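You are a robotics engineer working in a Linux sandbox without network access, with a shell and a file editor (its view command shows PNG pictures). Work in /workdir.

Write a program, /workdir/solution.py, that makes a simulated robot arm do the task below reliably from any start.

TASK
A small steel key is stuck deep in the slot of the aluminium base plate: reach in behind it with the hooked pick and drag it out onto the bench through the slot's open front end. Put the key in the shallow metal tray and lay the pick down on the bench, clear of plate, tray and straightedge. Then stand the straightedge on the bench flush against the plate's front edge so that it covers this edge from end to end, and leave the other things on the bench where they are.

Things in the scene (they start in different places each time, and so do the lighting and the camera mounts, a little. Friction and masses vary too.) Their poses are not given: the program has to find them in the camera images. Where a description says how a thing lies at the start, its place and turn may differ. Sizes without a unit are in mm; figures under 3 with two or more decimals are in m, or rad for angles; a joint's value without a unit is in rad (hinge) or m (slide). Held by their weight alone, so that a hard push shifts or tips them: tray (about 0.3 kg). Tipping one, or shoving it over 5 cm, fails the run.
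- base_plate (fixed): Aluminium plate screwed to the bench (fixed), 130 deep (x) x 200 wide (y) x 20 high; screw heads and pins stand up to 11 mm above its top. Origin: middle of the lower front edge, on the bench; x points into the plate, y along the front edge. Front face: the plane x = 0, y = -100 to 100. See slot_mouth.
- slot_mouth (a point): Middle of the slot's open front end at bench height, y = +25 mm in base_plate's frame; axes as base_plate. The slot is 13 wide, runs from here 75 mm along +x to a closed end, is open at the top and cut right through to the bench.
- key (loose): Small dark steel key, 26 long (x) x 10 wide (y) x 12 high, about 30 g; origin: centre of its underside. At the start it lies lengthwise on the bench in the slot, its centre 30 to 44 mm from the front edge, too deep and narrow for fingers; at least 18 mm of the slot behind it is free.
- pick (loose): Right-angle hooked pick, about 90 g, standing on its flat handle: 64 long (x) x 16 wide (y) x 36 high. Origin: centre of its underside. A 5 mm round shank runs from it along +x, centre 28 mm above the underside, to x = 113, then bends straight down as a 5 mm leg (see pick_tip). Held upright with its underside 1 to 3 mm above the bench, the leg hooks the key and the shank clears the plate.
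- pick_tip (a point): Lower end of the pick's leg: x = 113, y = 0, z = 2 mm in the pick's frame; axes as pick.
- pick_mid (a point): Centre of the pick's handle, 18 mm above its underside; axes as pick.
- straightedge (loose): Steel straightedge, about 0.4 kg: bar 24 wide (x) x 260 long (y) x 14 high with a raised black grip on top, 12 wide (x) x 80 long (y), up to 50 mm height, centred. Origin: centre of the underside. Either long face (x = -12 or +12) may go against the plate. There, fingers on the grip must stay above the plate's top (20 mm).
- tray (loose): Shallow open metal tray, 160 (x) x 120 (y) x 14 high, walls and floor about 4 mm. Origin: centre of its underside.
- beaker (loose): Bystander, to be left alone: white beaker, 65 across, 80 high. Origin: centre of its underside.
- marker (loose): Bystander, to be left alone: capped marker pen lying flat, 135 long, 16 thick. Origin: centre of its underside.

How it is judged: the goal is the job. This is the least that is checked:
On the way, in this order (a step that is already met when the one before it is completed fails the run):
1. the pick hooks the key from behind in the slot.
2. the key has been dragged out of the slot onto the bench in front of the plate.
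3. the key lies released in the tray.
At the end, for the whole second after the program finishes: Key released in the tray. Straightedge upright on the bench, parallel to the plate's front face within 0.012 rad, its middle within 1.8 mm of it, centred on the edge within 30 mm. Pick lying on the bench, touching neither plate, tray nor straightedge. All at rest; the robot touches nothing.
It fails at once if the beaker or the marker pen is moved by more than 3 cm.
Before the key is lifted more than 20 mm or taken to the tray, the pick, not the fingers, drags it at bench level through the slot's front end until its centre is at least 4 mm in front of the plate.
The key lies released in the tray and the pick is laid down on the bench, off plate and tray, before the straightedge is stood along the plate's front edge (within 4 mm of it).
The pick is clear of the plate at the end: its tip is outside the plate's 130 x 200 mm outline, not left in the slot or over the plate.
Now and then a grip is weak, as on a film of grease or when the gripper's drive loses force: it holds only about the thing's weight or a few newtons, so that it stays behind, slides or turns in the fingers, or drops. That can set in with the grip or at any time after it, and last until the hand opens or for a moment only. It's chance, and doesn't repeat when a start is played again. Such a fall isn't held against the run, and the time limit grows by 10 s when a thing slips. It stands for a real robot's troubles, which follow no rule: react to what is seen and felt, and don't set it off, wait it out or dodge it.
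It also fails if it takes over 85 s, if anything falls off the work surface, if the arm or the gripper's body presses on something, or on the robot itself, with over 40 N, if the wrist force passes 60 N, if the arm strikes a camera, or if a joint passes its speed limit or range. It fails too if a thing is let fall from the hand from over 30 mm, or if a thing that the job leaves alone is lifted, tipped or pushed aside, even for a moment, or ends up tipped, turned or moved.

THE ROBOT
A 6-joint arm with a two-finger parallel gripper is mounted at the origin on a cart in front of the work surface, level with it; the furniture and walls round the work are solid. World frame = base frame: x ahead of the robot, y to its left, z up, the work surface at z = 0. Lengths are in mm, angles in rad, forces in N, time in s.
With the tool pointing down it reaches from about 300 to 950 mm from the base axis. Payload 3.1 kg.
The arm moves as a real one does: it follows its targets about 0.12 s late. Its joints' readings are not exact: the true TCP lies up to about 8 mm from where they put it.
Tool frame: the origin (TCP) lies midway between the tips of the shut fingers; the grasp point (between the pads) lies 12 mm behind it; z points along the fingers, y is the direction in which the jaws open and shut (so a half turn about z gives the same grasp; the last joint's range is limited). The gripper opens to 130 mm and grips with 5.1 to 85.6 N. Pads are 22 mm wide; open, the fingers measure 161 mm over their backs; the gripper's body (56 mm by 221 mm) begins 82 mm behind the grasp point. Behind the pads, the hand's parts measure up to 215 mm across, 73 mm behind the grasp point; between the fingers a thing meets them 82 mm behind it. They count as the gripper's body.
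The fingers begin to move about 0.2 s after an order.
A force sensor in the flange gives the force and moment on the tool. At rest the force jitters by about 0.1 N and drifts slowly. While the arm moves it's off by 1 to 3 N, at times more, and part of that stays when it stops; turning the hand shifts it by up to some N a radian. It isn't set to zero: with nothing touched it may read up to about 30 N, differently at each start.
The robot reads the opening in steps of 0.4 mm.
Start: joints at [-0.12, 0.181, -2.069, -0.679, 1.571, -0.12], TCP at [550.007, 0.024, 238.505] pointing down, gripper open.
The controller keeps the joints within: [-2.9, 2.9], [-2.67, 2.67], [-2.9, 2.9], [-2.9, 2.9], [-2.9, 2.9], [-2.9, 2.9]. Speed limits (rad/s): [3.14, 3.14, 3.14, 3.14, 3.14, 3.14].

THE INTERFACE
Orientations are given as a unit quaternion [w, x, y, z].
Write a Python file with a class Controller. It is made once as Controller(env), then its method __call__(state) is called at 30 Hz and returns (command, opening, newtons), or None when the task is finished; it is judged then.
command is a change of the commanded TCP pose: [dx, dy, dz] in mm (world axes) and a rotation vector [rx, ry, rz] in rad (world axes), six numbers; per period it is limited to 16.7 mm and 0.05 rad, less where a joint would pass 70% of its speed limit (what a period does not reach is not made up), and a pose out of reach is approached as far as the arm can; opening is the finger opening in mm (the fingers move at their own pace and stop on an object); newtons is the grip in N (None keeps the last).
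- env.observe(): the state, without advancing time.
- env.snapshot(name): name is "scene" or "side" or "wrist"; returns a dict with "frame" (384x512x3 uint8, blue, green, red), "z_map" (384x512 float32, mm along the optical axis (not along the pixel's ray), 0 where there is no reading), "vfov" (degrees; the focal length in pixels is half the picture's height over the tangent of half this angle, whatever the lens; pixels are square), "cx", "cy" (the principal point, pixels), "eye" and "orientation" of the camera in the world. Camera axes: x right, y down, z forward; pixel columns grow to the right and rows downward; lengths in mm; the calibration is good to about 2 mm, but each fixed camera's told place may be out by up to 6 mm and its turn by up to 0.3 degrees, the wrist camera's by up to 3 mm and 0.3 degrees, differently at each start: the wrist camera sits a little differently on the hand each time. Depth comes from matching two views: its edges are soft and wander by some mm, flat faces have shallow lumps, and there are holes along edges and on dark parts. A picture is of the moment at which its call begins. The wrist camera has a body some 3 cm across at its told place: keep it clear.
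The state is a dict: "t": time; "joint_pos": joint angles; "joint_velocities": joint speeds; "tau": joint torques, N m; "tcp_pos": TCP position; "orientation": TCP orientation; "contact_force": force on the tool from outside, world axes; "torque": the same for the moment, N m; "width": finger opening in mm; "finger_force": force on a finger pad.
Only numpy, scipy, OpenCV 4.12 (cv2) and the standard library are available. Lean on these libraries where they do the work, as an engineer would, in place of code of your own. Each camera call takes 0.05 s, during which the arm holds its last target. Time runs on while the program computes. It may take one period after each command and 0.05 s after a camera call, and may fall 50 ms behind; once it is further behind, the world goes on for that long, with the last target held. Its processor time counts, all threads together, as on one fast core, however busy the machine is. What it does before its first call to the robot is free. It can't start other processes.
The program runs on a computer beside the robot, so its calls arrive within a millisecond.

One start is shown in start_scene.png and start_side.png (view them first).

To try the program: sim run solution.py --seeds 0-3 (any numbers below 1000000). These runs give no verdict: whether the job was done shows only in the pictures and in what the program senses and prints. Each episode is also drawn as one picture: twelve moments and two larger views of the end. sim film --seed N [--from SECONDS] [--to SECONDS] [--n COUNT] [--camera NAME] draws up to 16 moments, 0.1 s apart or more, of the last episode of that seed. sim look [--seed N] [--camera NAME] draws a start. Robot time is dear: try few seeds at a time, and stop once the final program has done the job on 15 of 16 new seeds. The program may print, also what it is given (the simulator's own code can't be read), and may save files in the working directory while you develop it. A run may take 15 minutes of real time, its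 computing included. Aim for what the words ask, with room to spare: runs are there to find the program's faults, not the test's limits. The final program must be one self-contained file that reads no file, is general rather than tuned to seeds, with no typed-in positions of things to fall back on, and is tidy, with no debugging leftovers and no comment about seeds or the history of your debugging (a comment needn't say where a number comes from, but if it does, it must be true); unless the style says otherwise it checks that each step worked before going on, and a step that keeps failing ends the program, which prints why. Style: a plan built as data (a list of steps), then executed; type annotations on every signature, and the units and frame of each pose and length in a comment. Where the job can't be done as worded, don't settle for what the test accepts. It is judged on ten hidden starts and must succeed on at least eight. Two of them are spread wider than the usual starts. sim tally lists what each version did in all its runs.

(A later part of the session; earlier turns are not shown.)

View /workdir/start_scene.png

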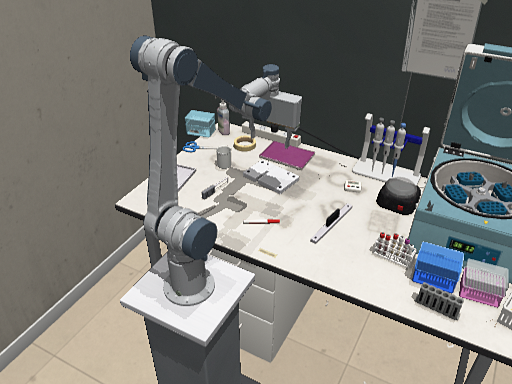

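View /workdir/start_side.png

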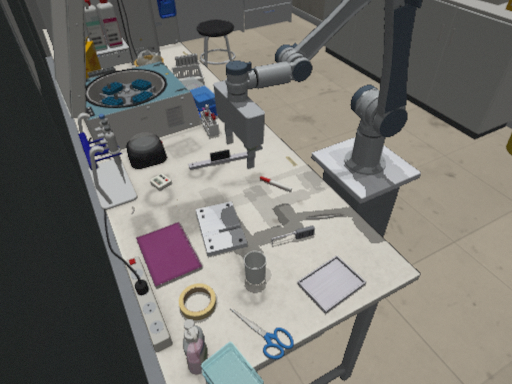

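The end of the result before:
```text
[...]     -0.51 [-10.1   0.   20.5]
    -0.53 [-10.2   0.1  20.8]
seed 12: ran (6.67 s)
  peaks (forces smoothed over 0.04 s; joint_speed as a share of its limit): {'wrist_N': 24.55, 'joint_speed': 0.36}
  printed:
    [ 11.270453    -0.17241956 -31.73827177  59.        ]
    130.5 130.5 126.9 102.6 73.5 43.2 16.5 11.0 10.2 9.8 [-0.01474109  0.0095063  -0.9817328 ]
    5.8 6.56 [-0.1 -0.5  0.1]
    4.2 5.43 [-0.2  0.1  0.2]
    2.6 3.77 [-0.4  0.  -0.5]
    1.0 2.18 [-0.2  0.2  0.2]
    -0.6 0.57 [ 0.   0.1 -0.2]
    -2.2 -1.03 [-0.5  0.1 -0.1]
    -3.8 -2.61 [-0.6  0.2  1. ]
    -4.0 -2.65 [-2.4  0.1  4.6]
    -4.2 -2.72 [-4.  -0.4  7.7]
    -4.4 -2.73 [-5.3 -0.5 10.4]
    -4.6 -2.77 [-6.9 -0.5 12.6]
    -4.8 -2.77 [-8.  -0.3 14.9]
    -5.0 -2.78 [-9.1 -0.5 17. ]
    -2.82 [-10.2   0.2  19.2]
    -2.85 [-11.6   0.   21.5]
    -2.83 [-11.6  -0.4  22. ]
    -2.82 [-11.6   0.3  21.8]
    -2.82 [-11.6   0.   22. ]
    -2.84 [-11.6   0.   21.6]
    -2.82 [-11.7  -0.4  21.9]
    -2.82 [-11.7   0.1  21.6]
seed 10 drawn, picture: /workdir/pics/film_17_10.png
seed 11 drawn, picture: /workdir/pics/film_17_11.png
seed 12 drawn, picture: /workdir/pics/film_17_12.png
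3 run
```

```bash
cd /workdir; cat > solution.py <<'E'
"""Hook a key out of a slot, put it in a tray, and stand a straightedge against the plate.

Lengths are in mm, angles in rad, forces in N, times in s.

Frames
  reported: the world frame as the joint readings give it.
  bench:    the reported frame, levelled about the TCP so that the bench seen in the
            latest picture is the plane z = 0. Everything is planned in this frame.
  own:      a thing's own frame, as the task describes it.
  hand:     origin on the bench under the TCP; x to the camera's side, y along the
            jaws' travel, z up.
A "pose" is [x, y, yaw] and a "hand pose" is [x, y, yaw, z] of the TCP with the tool
pointing down; both are in the bench frame unless a comment says otherwise.
"""
from __future__ import annotations

from collections import Counter, deque
from dataclasses import dataclass
from typing import Any, Callable, Generator, Optional

import cv2
import numpy as np
from scipy import ndimage, optimize, stats
from scipy.spatial.transform import Rotation

Array = np.ndarray
Order = tuple[Array, float, Optional[float]]
Motion = Generator[Order, None, Any]

# ---- Robot ----
PERIOD = 1 / 30             # s
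DOWN = Rotation.from_euler("x", np.pi)  # the tool's orientation at yaw 0
SHOULDER_OFFSET = 66.0      # mm from the base axis to the plane in which the arm folds
WRIST_RANGE = 2.82          # rad; the part of the last joint's range that is used
REACH = (330.0, 850.0)      # mm from the base axis; the part of the reach that is used
TURN_RATE = 1.4             # rad/s of the hand
WRIST_RATE = 2.0            # rad/s of the last joint
TRAVEL, CARRY, APPROACH, DRAG, CREEP = 400.0, 250.0, 150.0, 60.0, 10.0  # mm/s
BUMP, TOUCH = 20.0, 4.0     # N; a collision, and a contact that is being felt for
FINGER_SIDE = 10.0          # mm, tool x of the finger face that is turned to the camera
PAD_TOP = -29.3             # mm, tool z of the pads' upper edge
LOOK_HEIGHT = 100.0         # mm, TCP above the bench for a close look
LOOK_BACK = 40.0            # mm along hand -x, so that the fingers do not hide the thing
# Hand poses from which the camera covers the reachable bench, in the order tried.
SURVEY_POSES = ((440.0, 40.0, 0.0, 420.0), (430.0, 280.0, 0.0, 300.0),
                (430.0, -250.0, 0.0, 300.0), (620.0, 0.0, 0.0, 400.0))

# ---- Height map (bench frame) ----
CELL = 2.0                                # mm
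MAP_ORIGIN = np.array([100.0, -800.0])    # mm, [x, y] of the first cell
MAP_SIZE = (450, 800)                     # cells along x and y
FLAT = 3.5                                # mm; anything lower is bare bench

# ---- The job (mm; x and y in the plate's frame) ----
SLOT_Y = 25.0
HOOK_X = 66.0               # middle of the stretch of slot that is always free
DRAG_END_X = -22.0          # where the pick's leg ends the drag
STAND_OFF = 28.0            # gap to the plate at which a carried thing is checked
PICK_TIP = (113.0, 0.0, 0.0)  # pose of the leg in the pick's frame
TRAY_FLOOR = 4.0            # height above the bench
MAX_FAILURES = 4            # of any one step


class Fault(Exception):
    """A step did not work; the message says how."""


# --------------------------------------------------------------------------------------
# Plane geometry
# --------------------------------------------------------------------------------------
def wrap(angle: Any, period: float = 2 * np.pi) -> Any:
    """The equivalent angle (rad) nearest to zero."""
    return (angle + period / 2) % period - period / 2


def to_outer(pose: Array, xy: Array) -> Array:
    """Points (mm) given in the frame `pose`, in the frame that `pose` is given in."""
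    c, s = np.cos(pose[..., 2]), np.sin(pose[..., 2])
    return np.stack([pose[..., 0] + c * xy[..., 0] - s * xy[..., 1],
                     pose[..., 1] + s * xy[..., 0] + c * xy[..., 1]], axis=-1)


def invert(pose: Array) -> Array:
    """The pose of the outer frame in the frame `pose`."""
    return np.append(to_outer(np.array([0.0, 0.0, -pose[2]]), -pose[:2]), -pose[2])


def to_inner(pose: Array, xy: Array) -> Array:
    """Points (mm) of the outer frame, in the frame `pose`."""
    return to_outer(invert(pose), xy)


def compose(pose: Array, inner: Any) -> Array:
    """The pose `inner`, given in the frame `pose`, in the outer frame."""
    return np.append(to_outer(pose, np.asarray(inner, float)), pose[2] + inner[2])


def at_height(pose: Array, z: float) -> Array:
    """The hand pose with the TCP z mm above `pose`."""
    return np.append(pose[:3], z)


def base_angle(pose: Array) -> Array:
    """The first joint's angle (rad) with the TCP over `pose`."""
    radius = np.hypot(pose[..., 0], pose[..., 1])
    return np.arctan2(pose[..., 1], pose[..., 0]) - np.arcsin(SHOULDER_OFFSET / radius)


def wrist_allows(pose: Array) -> Array:
    """Whether the last joint can give the hand this (unwrapped) yaw at this place."""
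    return np.abs(base_angle(pose) - pose[..., 2]) <= WRIST_RANGE


def equivalents(pose: Array, period: float, near: float) -> list[Array]:
    """The poses, `period` rad apart, that the wrist allows; nearest to yaw `near` first."""
    turned = [pose + [0.0, 0.0, k * period] for k in range(-5, 6)]
    return sorted(filter(wrist_allows, turned), key=lambda p: abs(p[2] - near))


# --------------------------------------------------------------------------------------
# The things
# --------------------------------------------------------------------------------------
@dataclass(frozen=True)
class Box:
    """Part of a thing: its ranges in mm in the thing's own frame."""
    x: tuple[float, float]
    y: tuple[float, float]
    z: tuple[float, float]

    @property
    def centre(self) -> Array:
        return np.array([sum(self.x), sum(self.y)]) / 2

    @property
    def size(self) -> Array:
        return np.array([self.x[1] - self.x[0], self.y[1] - self.y[0]])

    def distance(self, xy: Array) -> Array:
        """Signed distance (mm) of own-frame points from the box's outline."""
        excess = np.abs(xy - self.centre) - self.size / 2
        return np.linalg.norm(np.maximum(excess, 0), axis=-1) + np.minimum(excess.max(-1), 0)

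    def samples(self, inset: float, spacing: float) -> Array:
        """A grid of own-frame points that stays `inset` mm inside the outline."""
        half = np.maximum(self.size / 2 - inset, 0)
        axes = [np.linspace(-h, h, 1 + int(np.ceil(2 * h / spacing))) for h in half]
        return np.stack(np.meshgrid(*axes), -1).reshape(-1, 2) + self.centre


@dataclass(frozen=True)
class Shape:
    """A thing's solid parts, and the cue by which it is picked out of a height map."""
    name: str
    parts: tuple[Box, ...]
    cue: Box                        # the patch it fills between the heights cue.z
    outline_level: float            # mm, own z at which its outline is traced
    hollow: Optional[Box] = None    # a patch that stays below hollow.z[1]

    def distance(self, xy: Array) -> Array:
        """Signed distance (mm) of own-frame points from the thing's outline."""
        return np.min([part.distance(xy) for part in self.parts], axis=0)


PLATE = Shape("plate",
              (Box((0, 130), (-100, 18.5), (0, 20)), Box((0, 130), (31.5, 100), (0, 20)),
               Box((75, 130), (-100, 100), (0, 20))),
              cue=Box((0, 130), (-100, 100), (16.5, 24)), outline_level=10,
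              hollow=Box((5, 70), (SLOT_Y, SLOT_Y), (0, 16.5)))
PICK = Shape("pick",
             (Box((-32, 32), (-8, 8), (0, 36)), Box((32, 115.5), (-2.5, 2.5), (26, 29))),
             cue=Box((-32, 32), (-8, 8), (32.5, 46)), outline_level=22)
STRAIGHTEDGE = Shape("straightedge",
                     (Box((-12, 12), (-130, 130), (0, 14)), Box((-6, 6), (-40, 40), (14, 50))),
                     cue=Box((-6, 6), (-40, 40), (40, 56)), outline_level=7)
TRAY = Shape("tray",
             (Box((-80, 80), (-60, 60), (0, TRAY_FLOOR)),
              Box((-80, 80), (-60, -56), (0, 14)), Box((-80, 80), (56, 60), (0, 14)),
              Box((-80, -76), (-60, 60), (0, 14)), Box((76, 80), (-60, 60), (0, 14))),
             cue=Box((-80, 80), (-60, 60), (2.5, 18)), outline_level=7)
KEY = Shape("key", (Box((-13, 13), (-5, 5), (0, 12)),),
            cue=Box((-13, 13), (-5, 5), (7, 15)), outline_level=6)


@dataclass(frozen=True)
class Grip:
    """How a thing is held and carried."""
    shape: Shape
    pose: tuple[float, float, float]    # of the hand, in the thing's own frame
    height: float                       # mm, TCP above the thing's underside
    width: float                        # mm between the pads when it is held
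    opening: float                      # mm between the pads on the way in and out
    force: float                        # N
    lift: float                         # mm, least height of its underside when carried
    extent: tuple[float, float]         # mm, its ends along hand x
    ridge: tuple[float, float, float] = (0, 0, 0)  # mm: hand x range and own z of a top in view

    def footprint(self) -> Array:
        """Hand-frame points (mm) along the thing's middle, and at the two fingers."""
        spine = Box(self.extent, (0, 0), (0, 0)).samples(0, 16)
        return np.vstack([spine, [[0, self.width / 2 + 6], [0, -self.width / 2 - 6]]])


# The pick is held ahead of the handle's middle, where the shank's weight balances it.
PICK_GRIP = Grip(PICK, (10, 0, 0), height=5, width=16, opening=30, force=45, lift=24,
                 extent=(-38, 100), ridge=(40, 90, 30.5))
KEY_GRIP = Grip(KEY, (0, 0, 0), height=2.5, width=10, opening=26, force=20, lift=18,
                extent=(-6, 6))
STRAIGHTEDGE_GRIP = Grip(STRAIGHTEDGE, (0, 0, np.pi / 2), height=26, width=12, opening=28,
                         force=70, lift=10, extent=(-120, 120), ridge=(55, 120, 14))


# --------------------------------------------------------------------------------------
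# The arm
# --------------------------------------------------------------------------------------
class Arm:
    """Moves the hand through hand poses, watching the wrist force and the fingers."""

    def __init__(self, state: dict[str, Any]) -> None:
        self.tilt = Rotation.identity()     # turns reported axes into bench axes
        self.floor = 0.0                    # mm, reported z of the bench under the TCP
        self.opening = float(state["width"])        # mm
        self.newtons: Optional[float] = None
        self.held_width: Optional[float] = None     # mm, while a thing is held
        self._forces: deque[Array] = deque(maxlen=4)
        self.update(state)
        self._sent = np.array(state["tcp_pos"]), self.rotation  # the target, reported frame
        self._slack = np.zeros(4)           # added to hand poses to cancel the servo's error
        self.target = np.zeros(4)           # hand pose last asked for
        self.target = self.measured()

    def update(self, state: dict[str, Any]) -> None:
        self.state = state
        self.rotation = Rotation.from_quat(state["orientation"], scalar_first=True)
        self._forces.append(np.array(state["contact_force"]))

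    def measured(self) -> Array:
        """The hand pose that the joints report."""
        x, y, z = self.state["tcp_pos"]
        ahead = (self.tilt * self.rotation).apply([1.0, 0.0, 0.0])
        yaw = self.target[2] + wrap(np.arctan2(ahead[1], ahead[0]) - self.target[2])
        return np.array([x, y, yaw, z - self.floor])

    def relevel(self, plane: Array) -> None:
        """Make z = plane . [dx, dy, 1] (mm, bench frame, from the TCP) the new z = 0."""
        self.tilt = Rotation.from_rotvec([-plane[1], plane[0], 0.0]) * self.tilt
        self.floor += plane[2]
        self.target = self.target - [0.0, 0.0, 0.0, plane[2]]

    def _order(self, target: Array) -> Order:
        self.target = target
        x, y, yaw, z = target + self._slack
        position = np.array([x, y, z + self.floor])
        rotation = self.tilt.inv() * Rotation.from_euler("z", yaw) * DOWN
        change = np.r_[position - self._sent[0], (rotation * self._sent[1].inv()).as_rotvec()]
        self._sent = position, rotation
        return change, self.opening, self.newtons

    def wait(self, seconds: float) -> Motion:
        for _ in range(round(seconds / PERIOD)):
            yield self._order(self.target)

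    def settle(self, exact: bool = False) -> Motion:
        """Let the arm come to rest; if `exact`, also trim away what it is off by."""
        yield from self.wait(0.13)
        for _ in range(15):
            error = self.target - self.measured()
            slow = np.abs(self.state["joint_velocities"]).max() < 0.025
            if slow and (not exact or np.all(np.abs(error) < [0.35, 0.35, 0.0012, 0.35])):
                break
            if slow:
                self._slack += 0.25 * error
            yield self._order(self.target)
        self._check_grip()

    def _check_grip(self) -> None:
        if self.held_width is not None and self.state["width"] < self.held_width - 4:
            self.held_width = None
            raise Fault("it slipped out of the fingers")

    def _trajectory(self, waypoints: Any, speed: float) -> Array:
        """One hand pose a period: steady speed (mm/s) along the path, then smoothed."""
        path = np.vstack([self.target, waypoints])
        steps = np.diff(path, axis=0)
        durations = np.max([np.linalg.norm(steps[:, [0, 1, 3]], axis=1) / speed,
                            np.abs(steps[:, 2]) / TURN_RATE,
                            np.abs(np.diff(base_angle(path)) - steps[:, 2]) / WRIST_RATE], axis=0)
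        times = np.r_[0, np.cumsum(durations + 1e-6)]
        half_ramp = int(np.clip(round(speed / 70), 1, 5))   # periods
        ticks = np.arange(1 - half_ramp, times[-1] / PERIOD + half_ramp + 1) * PERIOD
        steady = np.column_stack([np.interp(ticks, times, column) for column in path.T])
        return ndimage.uniform_filter1d(steady, 2 * half_ramp + 1, axis=0, mode="nearest")

    def feel(self, waypoints: Any, speed: float, limit: float,
             along: Optional[Array] = None) -> Motion:
        """Follow hand poses; stop and return True if the force changes by `limit`.

        With `along` (a unit vector, bench frame) only a push in that direction counts.
        """
        rest, start_yaw = np.mean(self._forces, axis=0), self.target[2]
        for target in self._trajectory(waypoints, speed):
            yield self._order(target)
            self._check_grip()
            change = self._forces[-1] - rest
            turned = abs(target[2] - start_yaw)     # turning the hand shifts the reading
            felt = along is not None and change @ along > limit
            if felt or np.linalg.norm(change) > max(limit, BUMP) + 8 * turned:
                return True
        return False

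    def move(self, waypoints: Any, speed: float, exact: bool = False,
             limit: float = BUMP) -> Motion:
        """Follow hand poses through free space and come to rest."""
        if (yield from self.feel(waypoints, speed, limit)):
            self.target = self.measured()
            yield from self.wait(0.3)
            raise Fault("the hand met something in its way")
        yield from self.settle(exact)

    def lower(self, z: float, speed: float = CREEP) -> Motion:
        """Go straight down to TCP height z (mm); stop and return True on contact."""
        touched = yield from self.feel(at_height(self.target, z), speed, TOUCH, np.eye(3)[2])
        if touched:
            self.target = at_height(self.target, self.measured()[3] - 0.6)
        yield from self.wait(0.13)
        return touched

    def fingers(self, opening: float, newtons: Optional[float] = None) -> Motion:
        """Order an opening (mm) and wait until the fingers have stopped."""
        self.opening, self.newtons, self.held_width = opening, newtons, None
        yield from self.wait(0.3)
        for _ in range(10):
            before = self.state["width"]
            yield from self.wait(0.1)
            if abs(self.state["width"] - before) < 0.5:
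                break


# --------------------------------------------------------------------------------------
# Seeing
# --------------------------------------------------------------------------------------
@dataclass
class View:
    """One depth picture of the wrist camera; mm, bench frame."""
    points: Array   # rows x columns x 3
    valid: Array    # pixels with a reading that do not show the hand
    solid: Array    # those of them that do not hang between two surfaces
    eye: Array      # the camera's place
    hand: Array     # the hand pose

    def heights(self) -> Array:
        """The picture as a height map (mm), NaN where it shows nothing."""
        points = self.points[self.solid]
        index = np.rint((points[:, :2] - MAP_ORIGIN) / CELL).astype(int)
        inside = np.all((index >= 0) & (index < MAP_SIZE), axis=1)
        grid = np.full(MAP_SIZE, -1e4, np.float32)
        np.maximum.at(grid, tuple(index[inside].T), points[inside, 2])
        grid = np.where(grid > -1e4, grid, cv2.dilate(grid, np.ones((3, 3), np.uint8)))
        return np.where(grid > -1e4, grid, np.float32("nan"))


def grow(image: Array, radius: int) -> Array:
    """Each pixel's maximum over a disc of `radius` pixels; for masks and for heights."""
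    disc = cv2.getStructuringElement(cv2.MORPH_ELLIPSE, (2 * radius + 1,) * 2)
    if image.dtype == bool:
        return cv2.dilate(image.astype(np.uint8), disc) > 0
    return cv2.dilate(image, disc)


class Camera:
    """The wrist camera, calibrated on the fingers and levelled on the bench."""

    def __init__(self, env: Any, arm: Arm) -> None:
        self._env, self._arm = env, arm
        self._offset = np.zeros(3)  # mm, tool frame: how far off it shows the fingers

    def _snap(self) -> tuple[Array, Array, Array]:
        """A depth picture, its points, and the camera's place (mm, tool frame)."""
        self._arm.update(self._env.observe())
        shot = self._env.snapshot("wrist")
        depth = cv2.medianBlur(shot["z_map"], 3)
        focal = depth.shape[0] / 2 / np.tan(np.radians(shot["vfov"]) / 2)
        rows, columns = np.indices(depth.shape, np.float32)
        points = np.dstack([(columns - shot["cx"]) / focal * depth,
                            (rows - shot["cy"]) / focal * depth, depth]).astype(np.float32)
        to_tool = self._arm.rotation.inv()
        turn = to_tool * Rotation.from_quat(shot["orientation"], scalar_first=True)
        eye = to_tool.apply(shot["eye"] - self._arm.state["tcp_pos"]) - self._offset
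        return depth, cv2.transform(points, np.column_stack([turn.as_matrix(), eye])), eye

    def calibrate(self) -> None:
        """Find the camera's offset from where it shows the open fingers."""
        depth, points, _ = self._snap()
        x, y, z = points[(depth > 0) & (np.abs(points[..., 2] + 22) < 16)].T
        found = []
        for side in (1, -1):
            face = (np.abs(z + 15) < 7) & (np.abs(x) < 5)
            pad = y[face & (np.abs(side * y - self._arm.state["width"] / 2) < 7)]
            if len(pad) < 20:
                raise Fault("the camera does not show the fingers")
            behind = side * (y - np.median(pad))    # mm behind the pad's face
            flank = np.median(x[(np.abs(z + 20) < 10) & (np.abs(behind - 7) < 3)])
            ledge = ((np.abs(z - PAD_TOP) < 6) & (np.abs(behind - 1.4) < 0.7)
                     & (np.abs(x - flank + FINGER_SIDE) < 7))
            found.append([flank - FINGER_SIDE, np.median(pad), np.median(z[ledge]) - PAD_TOP])
        offset = self._offset + np.mean(found, axis=0)
        if not np.all(np.abs(offset) < 6):
            raise Fault("the fingers are not where the camera should show them")
        self._offset = offset

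    def _tool_to_bench(self) -> Array:
        """The 3 x 4 transform (mm) from the tool frame to the bench frame."""
        arm = self._arm
        return np.column_stack([(arm.tilt * arm.rotation).as_matrix(), arm.measured()[[0, 1, 3]]])

    def look(self) -> View:
        """Take a picture, and level the bench frame on it."""
        depth, points, eye = self._snap()
        on_hand = (depth > 0) & (points[..., 2] < 2) & (points[..., 0] < 32)
        valid = (depth > 0) & ~grow(on_hand, 4)
        sparse = cv2.transform(points[::4, ::4], self._tool_to_bench())[valid[::4, ::4]]
        design = np.column_stack([sparse[:, :2] - self._arm.measured()[:2], np.ones(len(sparse))])
        plane = np.zeros(3)
        for tolerance in (12.0, 6.0, 3.0, 2.0, 1.5, 1.5):
            on_bench = np.abs(sparse[:, 2] - design @ plane) < tolerance
            if on_bench.sum() < 300:
                raise Fault("the camera does not show the bench")
            plane = np.linalg.lstsq(design[on_bench], sparse[on_bench, 2], rcond=None)[0]
        self._arm.relevel(plane)
        nearest = -grow(np.where(depth > 0, -depth, np.float32(-1e4)), 1)
        hanging = (depth - nearest > 6) & (grow(depth, 1) - depth > 3)
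        transform = self._tool_to_bench()
        return View(cv2.transform(points, transform), valid, valid & ~hanging,
                    transform @ np.append(eye, 1), self._arm.measured())


def cell_centres() -> Array:
    """The [x, y] (mm, bench frame) of every cell of a height map."""
    return np.moveaxis(np.indices(MAP_SIZE, np.float32), 0, -1) * CELL + MAP_ORIGIN


def lookup(grid: Array, xy: Array) -> Array:
    """A map's values at bench-frame points (mm)."""
    index = np.clip(np.rint((xy - MAP_ORIGIN) / CELL).astype(int), 0, np.subtract(MAP_SIZE, 1))
    return grid[index[..., 0], index[..., 1]]


def covered(shape: Shape, pose: Array, margin: float) -> Array:
    """Mask of the map's cells within `margin` mm of a thing's parts."""
    mask = np.zeros(MAP_SIZE, np.uint8)
    for part in shape.parts:
        corners = cv2.boxPoints((tuple(part.centre), tuple(part.size + 2 * margin), 0))
        cells = np.rint((to_outer(pose, corners) - MAP_ORIGIN) / CELL).astype(np.int32)
        cv2.fillConvexPoly(mask, cells[:, ::-1], 1)
    return mask > 0


def rectangle(xy: Array) -> tuple[Array, Array]:
    """Pose (x along the long side) and [length, width] of the least rectangle round points."""
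    centre, size, degrees = cv2.minAreaRect(xy.astype(np.float32))
    yaw = np.radians(degrees) + (np.pi / 2 if size[1] > size[0] else 0.0)
    return np.array([*centre, yaw]), np.array([max(size), min(size)])


def agreement(heights: Array, tops: Array, shape: Shape, pose: Array) -> float:
    """How much (0 to 1) of the thing's worst-matching part the map shows at this pose."""
    shares = []
    for part in shape.parts:
        xy = part.samples(4, 8)
        for other in shape.parts:
            if other.z[1] > part.z[1]:
                xy = xy[other.distance(xy) > 8]
        xy = to_outer(pose, xy)
        seen = np.isfinite(lookup(heights, xy))
        tolerance = 8.0 if part.size.min() < 6 else 5.0     # thin parts are blurred
        right = np.abs(lookup(tops, xy) - part.z[1]) < tolerance
        shares.append((right[seen].sum() + 0.6 * (~seen).sum()) / len(xy))
    if shape.hollow:
        floor = lookup(heights, to_outer(pose, shape.hollow.samples(0, 4)))
        shares.append(1 - np.mean(floor > shape.hollow.z[1]))
    return 0.5 * (min(shares) + float(np.mean(shares)))


def detect(heights: Array, shape: Shape) -> Optional[Array]:
    """The thing's rough pose in a height map, if it is there."""
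    cue = shape.cue
    band = ((heights > cue.z[0]) & (heights < cue.z[1])).astype(np.uint8)
    if cue.size.min() > 50:
        band = cv2.morphologyEx(band, cv2.MORPH_OPEN, np.ones((3, 3), np.uint8))
    band = cv2.morphologyEx(band, cv2.MORPH_CLOSE, np.ones((3, 3), np.uint8))
    tops = grow(np.nan_to_num(heights), 1)
    best, best_score = None, 0.7
    for contour in cv2.findContours(band, cv2.RETR_EXTERNAL, cv2.CHAIN_APPROX_SIMPLE)[0]:
        middle, size = rectangle(contour[:, 0, ::-1] * CELL + MAP_ORIGIN)
        if np.abs(size - np.sort(cue.size)[::-1]).max() > 15:
            continue
        across = np.pi / 2 if cue.size[1] > cue.size[0] else 0.0
        for flip in (0.0, np.pi):
            for nudge in np.array([0, 1, -1, 2, -2, 3, -3]) * 2.0 / size[0]:
                pose = compose(middle + [0, 0, across + flip + nudge], (*-cue.centre, 0))
                score = agreement(heights, tops, shape, pose)
                if score > best_score:
                    best, best_score = pose, score
    return best


def refine(view: View, shape: Shape, guess: Array, lift: float = 0.0) -> Array:
    """The pose that fits the thing's outline in a picture; its underside is at z = `lift`."""
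    level = lift + shape.outline_level
    z = view.points[..., 2]
    top = lift + max(part.z[1] for part in shape.parts)
    usable = view.valid & ~grow(view.valid & (z > top + 4), 3)
    crossings = []
    for a, b in ((np.s_[:-1], np.s_[1:]), (np.s_[:, :-1], np.s_[:, 1:])):
        crossed = usable[a] & usable[b] & ((z[a] > level) != (z[b] > level))
        p, q = view.points[a][crossed], view.points[b][crossed]
        crossings.append(p + (q - p) * ((level - p[:, 2:]) / (q[:, 2:] - p[:, 2:])))
    edge = np.vstack(crossings).astype(float)
    edge = edge[shape.distance(to_inner(guess, edge[:, :2])) < 30]
    slope = (edge[:, :2] - view.eye[:2]) / (level - view.eye[2])    # of each ray, per mm of z

    def misfit(fit: Array, chosen: Array) -> Array:
        """By how much (mm) each ray misses grazing the thing, swollen by fit[3] of blur."""
        grazes = [part.distance(to_inner(fit[:3], edge[chosen, :2] + slope[chosen] * rise))
                  for part in shape.parts
                  for rise in np.maximum(np.array(part.z) - shape.outline_level, 0)]
        return np.min(grazes, axis=0) - fit[3]

    start = np.append(guess, 0.0)
    fit, everything = start, np.ones(len(edge), bool)
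    for gate in (8.0, 4.0, 2.0):
        chosen = np.abs(misfit(fit, everything)) < gate
        if chosen.sum() < 40:
            raise Fault(f"the {shape.name}'s outline is not where it was expected")
        fit = optimize.least_squares(
            lambda f: np.r_[misfit(f, chosen), (f - start) * [0.2, 0.2, 2.0, 1.0]], fit,
            loss="soft_l1", f_scale=gate / 4, x_scale=[1, 1, 0.01, 1], max_nfev=8).x
    return fit[:3]


def ridge_line(view: View, grip: Grip) -> tuple[float, float]:
    """Height (mm) of the held thing's underside below the TCP, and its slope along hand x."""
    start, end, top = grip.ridge
    points = view.points[view.valid]
    x, y = to_inner(view.hand, points[:, :2]).T
    strip = (np.abs(y) < 4) & (x > start) & (x < end)
    if strip.sum() < 50:
        raise Fault(f"the {grip.shape.name} cannot be seen in the hand")
    crest, edges, _ = stats.binned_statistic(x[strip], points[strip, 2],
                                             lambda z: np.quantile(z, 0.8) if len(z) else np.nan, 12)
    seen = np.isfinite(crest)
    line = stats.siegelslopes(crest[seen], ((edges[1:] + edges[:-1]) / 2)[seen])
    return line.intercept - top, line.slope


def find_key(view: View, plate: Array, tray: Array, near: Array) -> Optional[tuple[Array, float]]:
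    """Pose of the key-sized lump nearest to `near`, and the height (mm) that it lies at."""
    xy, z = view.points[..., :2], view.points[..., 2]
    low = view.valid & (z > KEY.cue.z[0]) & ~grow(view.valid & (z > 18.5), 2)
    from_plate = PLATE.distance(to_inner(plate, xy[low]))
    from_tray = TRAY.cue.distance(to_inner(tray, xy[low]))
    support = np.zeros_like(z)
    support[low] = np.where(from_tray < 0, TRAY_FLOOR, 0.0)
    low[low] = (from_plate > 2.5) & (np.abs(from_tray + 2) > 5)
    count, labels, boxes, _ = cv2.connectedComponentsWithStats(
        (low & (z - support > KEY.cue.z[0])).astype(np.uint8))
    found = []
    for label in np.flatnonzero(boxes[1:count, cv2.CC_STAT_AREA] >= 25) + 1:
        lump = labels == label
        rise = (z - support)[lump]
        top = np.quantile(rise, 0.75)
        pose, (length, width) = rectangle(xy[lump][rise > top - 2.5])
        if 8.5 < top < 14 and 19 < length < 31 and 4 < width < 15:
            found.append((pose, float(np.median(support[lump]))))
    return min(found, key=lambda key: np.linalg.norm(key[0][:2] - near[:2]), default=None)


# --------------------------------------------------------------------------------------
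# Planning on the height map
# --------------------------------------------------------------------------------------
def obstacles(heights: Array) -> Array:
    """Heights (mm) of whatever stands on the bench, zero elsewhere."""
    return np.where(heights > FLAT, heights, np.float32(0))


def clearance(blocked: Array) -> Array:
    """Each cell's distance (mm) from the nearest blocked one."""
    return cv2.distanceTransform((~blocked).astype(np.uint8), cv2.DIST_L2, 5) * CELL


def segment_distance(xy: Array, start: Array, end: Array) -> Array:
    """Distance (mm) of points from a line segment."""
    along = end[:2] - start[:2]
    share = np.clip((xy - start[:2]) @ along / max(along @ along, 1.0), 0, 1)
    return np.linalg.norm(xy - start[:2] - share[..., None] * along, axis=-1)


def plan_carry(heights: Array, grip: Grip, start: Array, goals: list[Array]) -> tuple[Array, float]:
    """Poses of the hand from `start` to one of `goals`, and the lift (mm) that they need.

    Paths that stay low and go round things are preferred: what slips then lands on bare bench.
    """
    radius = 22.0   # mm kept free round each point of the footprint
    s = np.linspace(0, 1, 41)
    bends = Box((-300, 300), (-300, 300), (0, 0)).samples(0, 50)[:, None]
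    turning = [s] + [np.clip(2 * s - delay, 0, 1) for delay in (0.0, 0.5, 1.0)]
    paths = []
    for goal in goals:
        xy = start[:2] + np.outer(s, goal[:2] - start[:2]) + bends * (2 * s * (1 - s))[:, None]
        paths += [np.dstack([xy, np.tile(start[2] + share * (goal[2] - start[2]), (len(xy), 1))])
                  for share in turning]
    paths = np.vstack(paths)
    swept = to_outer(paths[:, :, None], grip.footprint())
    tall = obstacles(heights)
    highest = lookup(grow(tall, int(radius / CELL)), swept).max(axis=(1, 2))
    lifts = np.maximum(grip.lift, highest + 7)
    crowding = np.maximum(1 - lookup(clearance(tall > 0), swept) / (radius + 15), 0).max(axis=2)
    steps = np.abs(np.diff(paths, axis=1))
    seconds = np.maximum(np.hypot(steps[..., 0], steps[..., 1]) / CARRY, steps[..., 2] / TURN_RATE)
    reach = np.hypot(paths[..., 0], paths[..., 1])
    strain = np.maximum(REACH[0] - reach, 0) + np.maximum(reach - REACH[1], 0)
    cost = ((seconds * (1 + 6 * crowding[:, 1:])).sum(axis=1) + 0.1 * lifts
            + 0.1 * strain.max(axis=1) + 100 * (~wrist_allows(paths)[:, 1:]).any(axis=1))
    best = int(np.argmin(cost))
    return paths[best], float(lifts[best])


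def plan_parking(heights: Array, start: Array, turns: Any,
                 lanes: list[tuple[Array, Array, float]]) -> Array:
    """A pose of the hand near `start`, turned by one of `turns`, that puts the pick on bare bench.

    A lane (start, end, half-width in mm) is a strip that is better left free.
    """
    room = clearance(~(np.abs(heights) <= FLAT))
    places = start[:2] + Box((-300, 300), (-300, 300), (0, 0)).samples(0, 15)
    poses = np.vstack([np.column_stack([places, np.full(len(places), start[2] + turn)])
                       for turn in turns])
    reach = np.hypot(poses[:, 0], poses[:, 1])
    poses = poses[(reach > REACH[0]) & (reach < REACH[1])]
    spine = to_outer(poses[:, None], PICK_GRIP.footprint())
    free = lookup(room, spine).min(axis=1)
    cost = (np.linalg.norm(poses[:, :2] - start[:2], axis=1) + 100 * np.abs(poses[:, 2] - start[2])
            + 10 * np.maximum(45 - free, 0))
    for lane_start, lane_end, half_width in lanes:
        intrusion = half_width - segment_distance(spine, lane_start, lane_end).min(axis=1)
        cost += 4 * np.maximum(intrusion, 0)
    cost[(free < 22) | ~wrist_allows(poses)] = np.inf
    if not np.isfinite(cost).any():
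        raise Fault("there is no free place for the pick")
    return poses[np.argmin(cost)]


# --------------------------------------------------------------------------------------
# The job
# --------------------------------------------------------------------------------------
@dataclass
class Held:
    """The thing in the hand."""
    grip: Grip
    pose: Array     # the thing's pose in the hand frame
    height: float   # mm, TCP above its underside


class Job:
    """What is known of the bench, and the actions that the plan's steps name."""

    def __init__(self, env: Any) -> None:
        self.arm = Arm(env.observe())
        self.camera = Camera(env, self.arm)
        self.heights = np.full(MAP_SIZE, np.nan, np.float32)    # mm, bench frame
        self.poses: dict[Shape, Array] = {}                     # bench frame
        self.held: Optional[Held] = None
        self.key_support = 0.0      # mm, height of what the key lies on
        self.key_is_out = False

    # ---- Moving and looking with an empty hand ----
    def travel(self, goal: Array) -> Motion:
        """Go to a hand pose, over whatever stands on the way."""
        start = self.arm.target
        line = np.linspace(start[:2], goal[:2], 30)[:, None]
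        under = lookup(obstacles(self.heights), line + Box((-45, 45), (-45, 45), (0, 0)).samples(0, 3))
        safe = max(under.max() + 25, 70.0)
        yield from self.arm.move([at_height(start, max(start[3], safe)),
                                  at_height(goal, max(goal[3], safe)), goal], TRAVEL)

    def look(self) -> tuple[View, Array]:
        """Take a picture and enter it in the map; also returns it as a map of its own."""
        view = self.camera.look()
        heights = view.heights()
        self.heights = np.where(np.isfinite(heights), heights, self.heights)
        return view, heights

    def look_at(self, pose: Array, height: float = LOOK_HEIGHT) -> Motion:
        """Look from `height` mm at what a hand at `pose` would take hold of."""
        place = compose(pose, (-LOOK_BACK, 0, 0))
        place[2] = np.clip(place[2], *(base_angle(place) + np.array([-1, 1]) * WRIST_RANGE))
        yield from self.travel(at_height(place, height))
        return self.look()

    def search(self, shapes: list[Shape]) -> Motion:
        """Look from above, here first, until all these things are found."""
        missing = list(shapes)
        for number, pose in enumerate((None, *SURVEY_POSES)):
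            if pose is not None:
                yield from self.travel(np.array(pose))
            view, heights = self.look()
            for shape in list(missing):
                rough = detect(heights, shape)
                if rough is not None:
                    self.poses[shape] = rough
                    missing.remove(shape)
            if not missing and (number > 0 or len(shapes) == 1):
                return
        raise Fault("cannot find the " + " or the ".join(shape.name for shape in missing))

    def grasps(self, grip: Grip, period: float) -> list[Array]:
        """The poses of the hand, `period` rad apart, that take this grip; nearest first."""
        return equivalents(compose(self.poses[grip.shape], grip.pose), period, self.arm.target[2])

    def locate(self, grip: Grip, period: float) -> Motion:
        """Measure a thing's pose from close by; search for it if it is not where it was left."""
        shape = grip.shape
        for _ in range(2):
            grasp = (self.grasps(grip, period) or self.grasps(grip, np.pi))[0]
            view, heights = yield from self.look_at(grasp)
            rough = detect(heights, shape)
            if rough is not None:
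                self.poses[shape] = refine(view, shape, rough)
                return view
            yield from self.travel(at_height(self.arm.target, 2.5 * LOOK_HEIGHT))
            yield from self.search([shape])
        raise Fault(f"cannot get a close view of the {shape.name}")

    # ---- Handling ----
    def under_fingers(self, grip: Grip, grasp: Array) -> float:
        """Height (mm) of the tallest other thing where the open fingers come down."""
        others = obstacles(self.heights)
        others[covered(grip.shape, self.poses[grip.shape], 4)] = 0
        reach = grip.opening / 2 + 13
        fingers = Box((-13, 13), (-reach, reach), (0, 0)).samples(0, 2)
        return float(np.quantile(lookup(others, to_outer(grasp, fingers)), 0.98))

    def take(self, grip: Grip, grasp: Array, height: float, support: float = 0.0) -> Motion:
        """Close the fingers on a thing that lies at z = `support`, the TCP `height` mm above that."""
        arm, pose = self.arm, self.poses[grip.shape]
        arm.opening = grip.opening
        top = support + max(part.z[1] for part in grip.shape.parts)
        yield from arm.move(at_height(grasp, max(top + 25, arm.target[3] - 30)), CARRY)
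        yield from arm.move(at_height(grasp, support + height), APPROACH, exact=True, limit=12)
        yield from arm.fingers(0.0, grip.force)
        if not -2.5 < arm.state["width"] - grip.width < 3.5:
            raise Fault(f"the fingers closed to {arm.state['width']:.1f} mm")
        arm.held_width = arm.state["width"]
        self.held = Held(grip, compose(invert(grasp), pose), height)
        self.heights[covered(grip.shape, pose, 7)] = 0

    def check_hold(self) -> View:
        """See how the thing sits in the hand; a fault if it has slid or turned much."""
        held, view = self.held, self.camera.look()
        lift, slope = ridge_line(view, held.grip)
        sunk = view.hand[3] - held.height - lift
        if abs(slope) > 0.035 or abs(sunk) > 3.5:
            raise Fault(f"it has slipped in the fingers ({sunk:.1f} mm, {slope:.3f} rad)")
        pose = refine(view, held.grip.shape, compose(view.hand, held.pose), lift)
        held.pose = compose(invert(view.hand[:3]), pose)
        return view

    def hand_for(self, pose: Array) -> Array:
        """The pose of the hand that puts the held thing at `pose`, with the least turn."""
        hand = compose(pose, invert(self.held.pose))
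        hand[2] = self.arm.target[2] + wrap(hand[2] - self.arm.target[2])
        return hand

    def raise_to(self, lift: float) -> Motion:
        """Bring the held thing's underside straight up or down to `lift` mm."""
        yield from self.arm.move(at_height(self.arm.target, self.held.height + lift), APPROACH)

    def carry(self, goals: list[Array]) -> Motion:
        """Lift the held thing and take the hand to the handiest of these poses."""
        held = self.held
        path, lift = plan_carry(self.heights, held.grip, self.arm.target[:3], goals)
        if held.height + lift > self.arm.target[3] + 1:
            yield from self.raise_to(lift)
            if held.grip is not KEY_GRIP:
                self.check_hold()
        yield from self.arm.move([at_height(pose, self.arm.target[3]) for pose in path], CARRY)

    def put_down(self, support: float = 0.0) -> Motion:
        """Lower the held thing until it rests at z = `support`, and open the fingers."""
        arm, held = self.arm, self.held
        resting = support + held.height
        if arm.target[3] > resting + 6:
            yield from arm.lower(resting + 4, DRAG)
        yield from arm.lower(resting - 1.5)
        yield from self.release()

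    def release(self) -> Motion:
        """Open the fingers, and note where the thing was left."""
        held, self.held = self.held, None
        self.poses[held.grip.shape] = compose(self.arm.measured(), held.pose)
        yield from self.arm.fingers(held.grip.opening)
        yield from self.arm.move(at_height(self.arm.target, 70), CARRY)

    def recover(self) -> Motion:
        """After a fault: put down what is still held, and free the hand."""
        arm = self.arm
        yield from arm.wait(0.2)
        if self.held is None:
            if arm.target[3] < 70:
                yield from arm.fingers(max(arm.opening, arm.state["width"] + 12))
                yield from arm.move(at_height(arm.target, 70), APPROACH)
            return
        if arm.held_width is not None:
            arm.held_width = None
            yield from arm.lower(self.held.height - 0.5, 2.5 * CREEP)
        yield from self.release()

    # ---- Steps: the bench ----
    def survey(self) -> Motion:
        self.camera.calibrate()
        yield from self.search([PLATE, PICK, STRAIGHTEDGE, TRAY])

    def in_plate(self, x: float, y: float) -> Array:
        """The pose at (x, y) mm in the plate's frame, with the plate's axes."""
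        return compose(self.poses[PLATE], (x, y, 0))

    # ---- Steps: the pick ----
    def find_pick(self) -> Motion:
        self.arm.opening = PICK_GRIP.opening
        yield from self.locate(PICK_GRIP, 2 * np.pi)

    def pick_points_at_robot(self) -> bool:
        """Whether the wrist cannot turn far enough to have the shank in the camera's view."""
        return not self.grasps(PICK_GRIP, 2 * np.pi)

    def take_pick(self) -> Motion:
        grasp = (self.grasps(PICK_GRIP, 2 * np.pi) or self.grasps(PICK_GRIP, np.pi))[0]
        height = np.clip(self.under_fingers(PICK_GRIP, grasp) + 4, PICK_GRIP.height, 22)
        yield from self.take(PICK_GRIP, grasp, height)

    def turn_pick(self) -> Motion:
        """Take the pick the wrong way round and put it back, turned."""
        yield from self.take_pick()
        start = self.arm.target[:3]
        yield from self.put_down()

    def hand_for_tip(self, x: float, y: float = SLOT_Y) -> Array:
        """The pose of the hand that has the pick's leg at (x, y) mm in the plate's frame."""
        return self.hand_for(compose(self.in_plate(x, y), invert(np.array(PICK_TIP))))

    def hook_key(self) -> Motion:
        arm = self.arm
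        yield from self.carry(equivalents(self.hand_for_tip(-STAND_OFF), 2 * np.pi, 0.0))
        self.check_hold()
        hover = self.held.height + PICK_GRIP.lift
        yield from arm.move(at_height(self.hand_for_tip(HOOK_X), hover), APPROACH)
        for _ in range(3):
            view = self.check_hold()
            self.poses[PLATE] = refine(view, PLATE, self.poses[PLATE])
            goal = self.hand_for_tip(HOOK_X)
            off = np.linalg.norm(goal[:2] - view.hand[:2]) + 100 * abs(goal[2] - view.hand[2])
            yield from arm.move(at_height(goal, hover), DRAG, exact=True)
            if off < 4:
                break
        else:
            raise Fault("the leg does not line up with the slot")
        if (yield from arm.lower(self.held.height + 2.0, 35.0)):
            raise Fault("the leg did not go down into the slot")
        yield from arm.settle(exact=True)
        self.check_hold()

    def drag_key(self) -> Motion:
        arm = self.arm
        yield from arm.move(at_height(self.hand_for_tip(DRAG_END_X), arm.target[3]), DRAG, limit=30)
        self.check_hold()
        # Ease off the key, then stand aside so that the shank does not hide it.
        hover = self.held.height + PICK_GRIP.lift
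        eased = self.hand_for_tip(DRAG_END_X + 3)
        yield from arm.move([at_height(eased, arm.target[3]), at_height(eased, hover)], DRAG)
        yield from arm.move(at_height(self.hand_for_tip(DRAG_END_X, SLOT_Y + 25), hover), APPROACH)
        view = self.check_hold()
        self.see_key_out(view)
        if not self.key_is_out:
            raise Fault("the key did not come out of the slot")

    def see_key_out(self, view: View) -> None:
        """Note the key's pose if the picture shows it clear of the slot's mouth."""
        expected = self.in_plate(DRAG_END_X - 15, SLOT_Y)
        key = find_key(view, self.poses[PLATE], self.poses[TRAY], expected)
        if key and np.linalg.norm(key[0][:2] - expected[:2]) < 40:
            if to_inner(self.poses[PLATE], key[0])[0] < -22:
                self.poses[KEY], self.key_is_out = key[0], True

    def key_is_in_slot(self) -> bool:
        return not self.key_is_out

    def park_pick(self) -> Motion:
        heights = self.heights.copy()
        front = self.in_plate(-STAND_OFF - 12, 0)
        heights[covered(STRAIGHTEDGE, front, 12) | covered(KEY, self.poses[KEY], 20)] = 14
        lanes = [(self.poses[KEY], self.poses[TRAY], 50.0), (self.poses[STRAIGHTEDGE], front, 130.0)]
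        goal = plan_parking(heights, self.arm.target[:3], np.linspace(-1.2, 1.2, 7), lanes)
        yield from self.carry([goal])
        self.check_hold()
        yield from self.put_down()
        view, seen = self.look()
        pose = refine(view, PICK, self.poses[PICK])
        if np.linalg.norm(pose[:2] - self.poses[PICK][:2]) > 8:
            raise Fault("the pick is not where it was put")

    # ---- Steps: the key ----
    def find_key(self) -> Motion:
        self.arm.opening = KEY_GRIP.opening
        for height in (LOOK_HEIGHT, 2.2 * LOOK_HEIGHT, LOOK_HEIGHT):
            view, _ = yield from self.look_at(self.grasps(KEY_GRIP, np.pi)[0], height)
            key = find_key(view, self.poses[PLATE], self.poses[TRAY], self.poses[KEY])
            if key:
                self.poses[KEY], self.key_support = key
                if height == LOOK_HEIGHT:
                    return
        raise Fault("cannot find the key")

    def key_is_outside_tray(self) -> bool:
        return self.key_support != TRAY_FLOOR

    def take_key(self) -> Motion:
        grasp = self.grasps(KEY_GRIP, np.pi)[0]
        if self.under_fingers(KEY_GRIP, grasp) > 8:
            raise Fault("the key lies too close to something else")
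        yield from self.take(KEY_GRIP, grasp, KEY_GRIP.height)

    def place_key(self) -> Motion:
        yield from self.carry([np.append(self.poses[TRAY][:2], self.arm.target[2])])
        yield from self.put_down(TRAY_FLOOR)
        yield from self.find_key()
        if self.key_is_outside_tray():
            raise Fault("the key is not in the tray")

    # ---- Steps: the straightedge ----
    def take_straightedge(self) -> Motion:
        grip = STRAIGHTEDGE_GRIP
        self.arm.opening = grip.opening
        yield from self.locate(grip, np.pi)
        yield from self.take(grip, self.grasps(grip, np.pi)[0], grip.height)

    def hand_for_gap(self, gap: float) -> Array:
        """The pose of the hand that has the straightedge `gap` mm from the plate's front."""
        hand = self.hand_for(self.in_plate(-12 - gap, 0))
        hand[2] = self.arm.target[2] + wrap(hand[2] - self.arm.target[2], np.pi)
        pose = compose(hand, self.held.pose)
        hand[:2] += self.in_plate(-12 - gap, 0)[:2] - pose[:2]
        return hand

    def stand_straightedge(self) -> Motion:
        arm = self.arm
        yield from self.carry(equivalents(self.hand_for_gap(STAND_OFF), np.pi, 0.0))
        if arm.target[3] > self.held.height + STRAIGHTEDGE_GRIP.lift + 2:
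            yield from self.raise_to(STRAIGHTEDGE_GRIP.lift)
        view = self.check_hold()
        self.poses[PLATE] = refine(view, PLATE, self.poses[PLATE])
        skim = self.held.height + 2.0
        yield from arm.move(at_height(self.hand_for_gap(4), skim), DRAG, exact=True)
        outward = -np.array([np.cos(self.poses[PLATE][2]), np.sin(self.poses[PLATE][2]), 0.0])
        if not (yield from arm.feel(at_height(self.hand_for_gap(-4), skim), 0.6 * CREEP, TOUCH, outward)):
            raise Fault("the straightedge did not meet the plate")
        yield from arm.wait(0.2)
        yield from self.put_down()

    def check_straightedge(self) -> Motion:
        view, _ = yield from self.look_at(self.arm.target[:3])
        plate = refine(view, PLATE, self.poses[PLATE])
        self.poses[STRAIGHTEDGE] = refine(view, STRAIGHTEDGE, self.poses[STRAIGHTEDGE])
        x, y, yaw = compose(invert(plate), self.poses[STRAIGHTEDGE])
        gap, skew = -12 - x, wrap(yaw, np.pi)
        report = f"gap {gap:.1f} mm, skew {skew:.4f} rad, {y:.1f} mm off centre"
        if gap > 1.3 or abs(skew) > 0.008 or abs(y) > 15:
            raise Fault("it is not flush: " + report)
        print("straightedge: " + report)


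# --------------------------------------------------------------------------------------
# The plan
# --------------------------------------------------------------------------------------
@dataclass(frozen=True)
class Step:
    """An action that checks its own result and raises Fault if it did not work."""
    name: str
    action: Callable[[Job], Motion]
    retry_from: str                                 # the step to go back to after a fault
    only_if: Optional[Callable[[Job], bool]] = None


PLAN = [
    Step("survey the bench", Job.survey, "survey the bench"),
    Step("find the pick", Job.find_pick, "find the pick"),
    Step("turn the pick", Job.turn_pick, "find the pick", Job.pick_points_at_robot),
    Step("take the pick", Job.take_pick, "find the pick"),
    Step("hook the key", Job.hook_key, "find the pick", Job.key_is_in_slot),
    Step("drag the key out", Job.drag_key, "find the pick", Job.key_is_in_slot),
    Step("lay the pick down", Job.park_pick, "find the pick"),
    Step("find the key", Job.find_key, "find the key"),
    Step("take the key", Job.take_key, "find the key", Job.key_is_outside_tray),
    Step("put the key in the tray", Job.place_key, "find the key", Job.key_is_outside_tray),
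    Step("take the straightedge", Job.take_straightedge, "take the straightedge"),
    Step("stand it against the plate", Job.stand_straightedge, "take the straightedge"),
    Step("check that it is flush", Job.check_straightedge, "take the straightedge"),
]


def execute(plan: list[Step], job: Job) -> Motion:
    """Run the steps in order; after a fault, free the hand and go back."""
    names = [step.name for step in plan]
    failures: Counter[str] = Counter()
    index = 0
    while index < len(plan):
        step = plan[index]
        try:
            if step.only_if is None or step.only_if(job):
                yield from step.action(job)
            index += 1
        except Fault as fault:
            print(f"{job.arm.state['t']:.1f} s: '{step.name}' failed: {fault}")
            failures[step.name] += 1
            try:
                yield from job.recover()
            except Fault as second:
                print(f"stopping: the hand could not be freed: {second}")
                return
            if failures[step.name] >= MAX_FAILURES:
                print(f"stopping: '{step.name}' failed {MAX_FAILURES} times")
                return
            index = names.index(step.retry_from)
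    print(f"{job.arm.state['t']:.1f} s: done")


class Controller:
    def __init__(self, env: Any) -> None:
        self._job = Job(env)
        self._orders = execute(PLAN, self._job)

    def __call__(self, state: dict[str, Any]) -> Optional[Order]:
        self._job.arm.update(state)
        return next(self._orders, None)
E
cat > off.py <<'E'
import solution as S, pickle,glob,time,numpy as np
class Env:
    def observe(s): return s.d['state']
    def snapshot(s,n): return s.d
for f in sorted(glob.glob('data/cap*'))+sorted(glob.glob('old/cap*')):
    rec,_=pickle.load(open(f,'rb')); rec=[r for r in rec if r['name']=='wrist']; e=Env(); e.d=rec[0]; j=S.Job(e); j.camera.calibrate(); print(f,j.camera._offset.round(1))
    for d in rec:
        e.d=d; t=time.process_time(); v,h=j.look(); t1=time.process_time(); o=''
        for sh in (S.PLATE,S.PICK,S.STRAIGHTEDGE,S.TRAY):
            p=S.detect(h,sh)
            if p is not None:
                o+=f' {sh.name[:4]} {S.agreement(h,S.grow(np.nan_to_num(h),1),sh,p):.2f} '+'(%.0f %.0f %.2f)'%tuple(p)
                if sh is not S.TRAY: o+='(%.1f %.1f %.3f)'%tuple(S.refine(v,sh,p))
        print('  %.2f %.2f'%(t1-t,time.process_time()-t1),o)
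E
OMP_NUM_THREADS=1 python3 off.py
```

```text
data/cap_1799221047.177.pkl [-1.8  1.1 -0.3]
  0.02 0.15  plat 0.99 (590 -22 6.11)(589.0 -20.8 6.092) pick 1.00 (547 203 2.21)(548.1 198.4 2.191) stra 0.93 (507 -248 4.48)(507.8 -244.8 4.460) tray 0.73 (464 377 3.12)
  0.02 0.13  plat 0.99 (591 -21 6.09)(590.8 -20.8 6.094) pick 1.00 (548 201 2.17)(549.7 198.8 2.192) stra 0.98 (510 -245 4.45)(509.6 -245.0 4.461) tray 0.92 (466 384 3.18)
data/cap_1799221047.190.pkl [-1.6 -1.8  1.2]
  0.02 0.10  plat 0.98 (630 -68 6.15)(628.5 -67.2 6.141) stra 0.99 (414 -324 2.87)(415.7 -322.0 2.822)
  0.02 0.14  plat 0.99 (630 -71 6.18)(630.0 -67.9 6.141) pick 1.00 (419 207 0.89)(420.4 205.6 0.886) stra 0.99 (417 -325 2.85)(416.9 -322.9 2.822) tray 1.00 (484 451 0.10)
data/cap_1799221047.396.pkl [ 1.3 -0.2 -2.5]
  0.02 0.09  plat 0.99 (549 -22 6.16)(549.2 -21.4 6.152) pick 1.00 (513 337 3.01)(516.4 335.9 3.003)
  0.02 0.11  plat 0.99 (550 -24 6.17)(550.6 -21.6 6.153) pick 0.77 (515 336 3.04)(516.7 335.2 2.993) tray 0.98 (504 456 3.01)
data/cap_1799221047.628.pkl [ 0.2  1.7 -1.2]
  0.02 0.06  plat 0.99 (567 158 6.18)(567.8 156.0 6.185)
  0.02 0.13  plat 0.99 (568 154 6.21)(569.0 155.7 6.186) pick 0.93 (400 256 0.48)(398.9 255.4 0.471) stra 1.00 (476 -404 4.40)(476.8 -403.5 4.387) tray 0.94 (480 429 3.15)
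data/cap_1799221051.175.pkl [-1.   0.7 -0.6]
  0.02 0.14  plat 0.99 (590 -65 6.43)(589.7 -64.1 6.425) pick 1.00 (466 240 0.99)(467.1 237.5 1.039) stra 0.95 (537 -238 4.34)(538.0 -236.4 4.342)
  0.02 0.14  plat 0.99 (591 -67 6.45)(591.2 -64.7 6.428) pick 1.00 (468 238 1.04)(468.0 236.2 1.034) stra 1.00 (541 -238 4.33)(539.8 -236.7 4.343) tray 1.00 (489 447 3.05)
data/cap_1799221051.218.pkl [ 0.6 -2.6 -2.6]
  0.02 0.11  plat 0.98 (576 117 6.08)(575.7 114.5 6.098) stra 0.91 (479 -211 3.96)(478.6 -206.4 3.988)
  0.02 0.12  plat 0.99 (577 115 6.10)(577.2 114.5 6.097) pick 0.93 (439 249 4.47)(439.7 251.8 4.494) stra 0.96 (480 -208 3.94)(480.1 -207.1 3.992)
data/cap_1799221051.985.pkl [ 2.2 -0.4 -2.2]
  0.02 0.11  plat 0.99 (618 -40 6.25)(616.7 -38.6 6.228) pick 1.00 (495 141 0.75)(494.8 138.9 0.770)
  0.02 0.10  plat 0.99 (618 -41 6.26)(618.3 -38.7 6.225) pick 1.00 (500 142 0.79)(497.4 139.6 0.772) tray 0.98 (512 446 3.04)
data/cap_1799221052.072.pkl [-1.2 -0.2 -2.2]
  0.02 0.13  plat 0.99 (587 -55 6.22)(587.1 -54.6 6.220) pick 0.73 (435 317 3.67)(435.6 316.4 3.691) stra 1.00 (524 -296 1.66)(525.8 -293.8 1.647)
  0.02 0.09  plat 0.99 (588 -56 6.23)(588.6 -54.7 6.215) stra 1.00 (527 -295 1.67)(526.7 -294.4 1.646) tray 0.99 (517 428 3.07)
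data/cap_1799221055.306.pkl [-1.3  0.6 -2.5]
  0.02 0.13  plat 0.99 (559 -24 6.13)(559.3 -22.1 6.110) pick 1.00 (474 237 1.45)(475.1 234.5 1.455) stra 0.96 (525 -245 4.56)(527.0 -244.3 4.513)
  0.02 0.13  plat 0.99 (561 -22 6.10)(560.7 -22.8 6.114) pick 1.00 (475 236 1.43)(475.9 234.0 1.456) stra 1.00 (529 -246 4.53)(528.3 -244.4 4.511) tray 0.94 (523 448 0.03)
data/cap_1799221055.437.pkl [-0.4 -1.5 -0.2]
  0.02 0.12  plat 0.98 (601 71 6.10)(600.7 71.0 6.099) pick 1.00 (562 223 2.10)(563.3 218.4 2.111) stra 0.93 (569 -322 3.61)(568.3 -318.4 3.603)
  0.02 0.14  plat 0.99 (602 70 6.11)(602.1 70.8 6.100) pick 1.00 (563 223 2.09)(564.9 219.0 2.110) stra 1.00 (569 -319 3.64)(569.1 -318.8 3.603) tray 1.00 (504 439 0.11)
data/cap_1799221056.035.pkl [ 1.2  0.2 -0.9]
  0.02 0.13  plat 0.99 (562 29 6.10)(562.0 28.1 6.116) pick 1.00 (529 215 4.16)(530.6 215.0 4.162) stra 0.85 (428 -314 2.04)(423.8 -314.4 2.005)
  0.02 0.13  plat 0.99 (563 27 6.13)(563.5 27.7 6.121) pick 1.00 (531 213 4.17)(532.3 214.0 4.163) stra 1.00 (426 -314 1.98)(424.7 -314.8 1.999) tray 0.98 (524 378 3.09)
data/cap_1799221056.150.pkl [ 0.4  0.2 -1.6]
  0.02 0.13  plat 0.99 (594 26 6.30)(594.4 26.1 6.292) pick 0.82 (522 95 2.30)(523.5 93.2 2.291) stra 0.93 (506 -328 3.03)(507.0 -325.3 3.045) tray 0.94 (483 312 3.02)
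  0.02 0.13  plat 0.99 (596 27 6.27)(596.0 26.0 6.288) pick 1.00 (526 93 2.30)(525.4 93.0 2.297) stra 0.98 (508 -326 3.03)(508.3 -325.6 3.046) tray 0.89 (485 309 3.01)
old/cap_1799220891.902.pkl [-0.9 -2.1 -1. ]
  0.02 0.14  plat 0.99 (599 -38 6.46)(598.2 -37.9 6.461) pick 1.00 (542 150 1.57)(542.1 145.5 1.589) stra 1.00 (499 -340 1.78)(500.5 -336.8 1.790)
  0.02 0.14  plat 0.99 (598 -38 6.46)(598.2 -38.1 6.462) pick 1.00 (541 150 1.61)(542.0 145.6 1.589) stra 1.00 (499 -340 1.79)(500.5 -336.8 1.789)
  0.02 0.06  pick 1.00 (542 148 1.57)(541.9 145.3 1.579) tray 1.00 (508 385 3.08)
  0.02 0.11  plat 0.94 (599 -34 6.45)(598.2 -37.1 6.463) stra 0.95 (500 -337 1.82)(500.0 -335.7 1.785)
  0.02 0.12  plat 0.98 (598 -37 6.44)(597.3 -38.0 6.461) pick 1.00 (540 150 1.57)(541.3 145.5 1.586)
  0.02 0.12  plat 0.95 (596 -38 6.45)(597.1 -38.1 6.463) pick 0.74 (540 154 1.57)(541.3 148.7 1.594)
  0.02 0.04  pick 0.82 (542 149 1.60)(542.2 144.5 1.586)
  0.02 0.05  pick 0.79 (542 149 1.58)(542.1 144.8 1.586)
old/cap_1799220892.019.pkl [-2.   0.7  0.3]
  0.02 0.10  plat 0.99 (590 -8 6.13)(589.7 -6.9 6.117) pick 1.00 (492 229 6.16)(490.1 227.3 6.200)
  0.02 0.10  plat 0.99 (590 -7 6.13)(589.7 -6.7 6.117) pick 1.00 (491 229 6.21)(489.7 227.2 6.197)
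  0.02 0.11  plat 0.94 (590 -12 6.15)(589.2 -8.2 6.114) pick 1.00 (490 227 6.19)(489.3 226.8 6.181) tray 0.96 (535 448 3.04)
  0.02 0.11  plat 0.96 (591 -4 6.11)(590.5 -5.7 6.117) stra 1.00 (497 -385 3.72)(496.4 -381.8 3.735)
  0.02 0.11  plat 0.99 (590 -7 6.12)(588.7 -6.8 6.116) pick 0.93 (493 229 6.18)(490.1 226.9 6.201)
  0.02 0.09  plat 0.98 (589 -9 6.14)(588.3 -6.9 6.116)
  0.02 0.01 
  0.02 0.01
```

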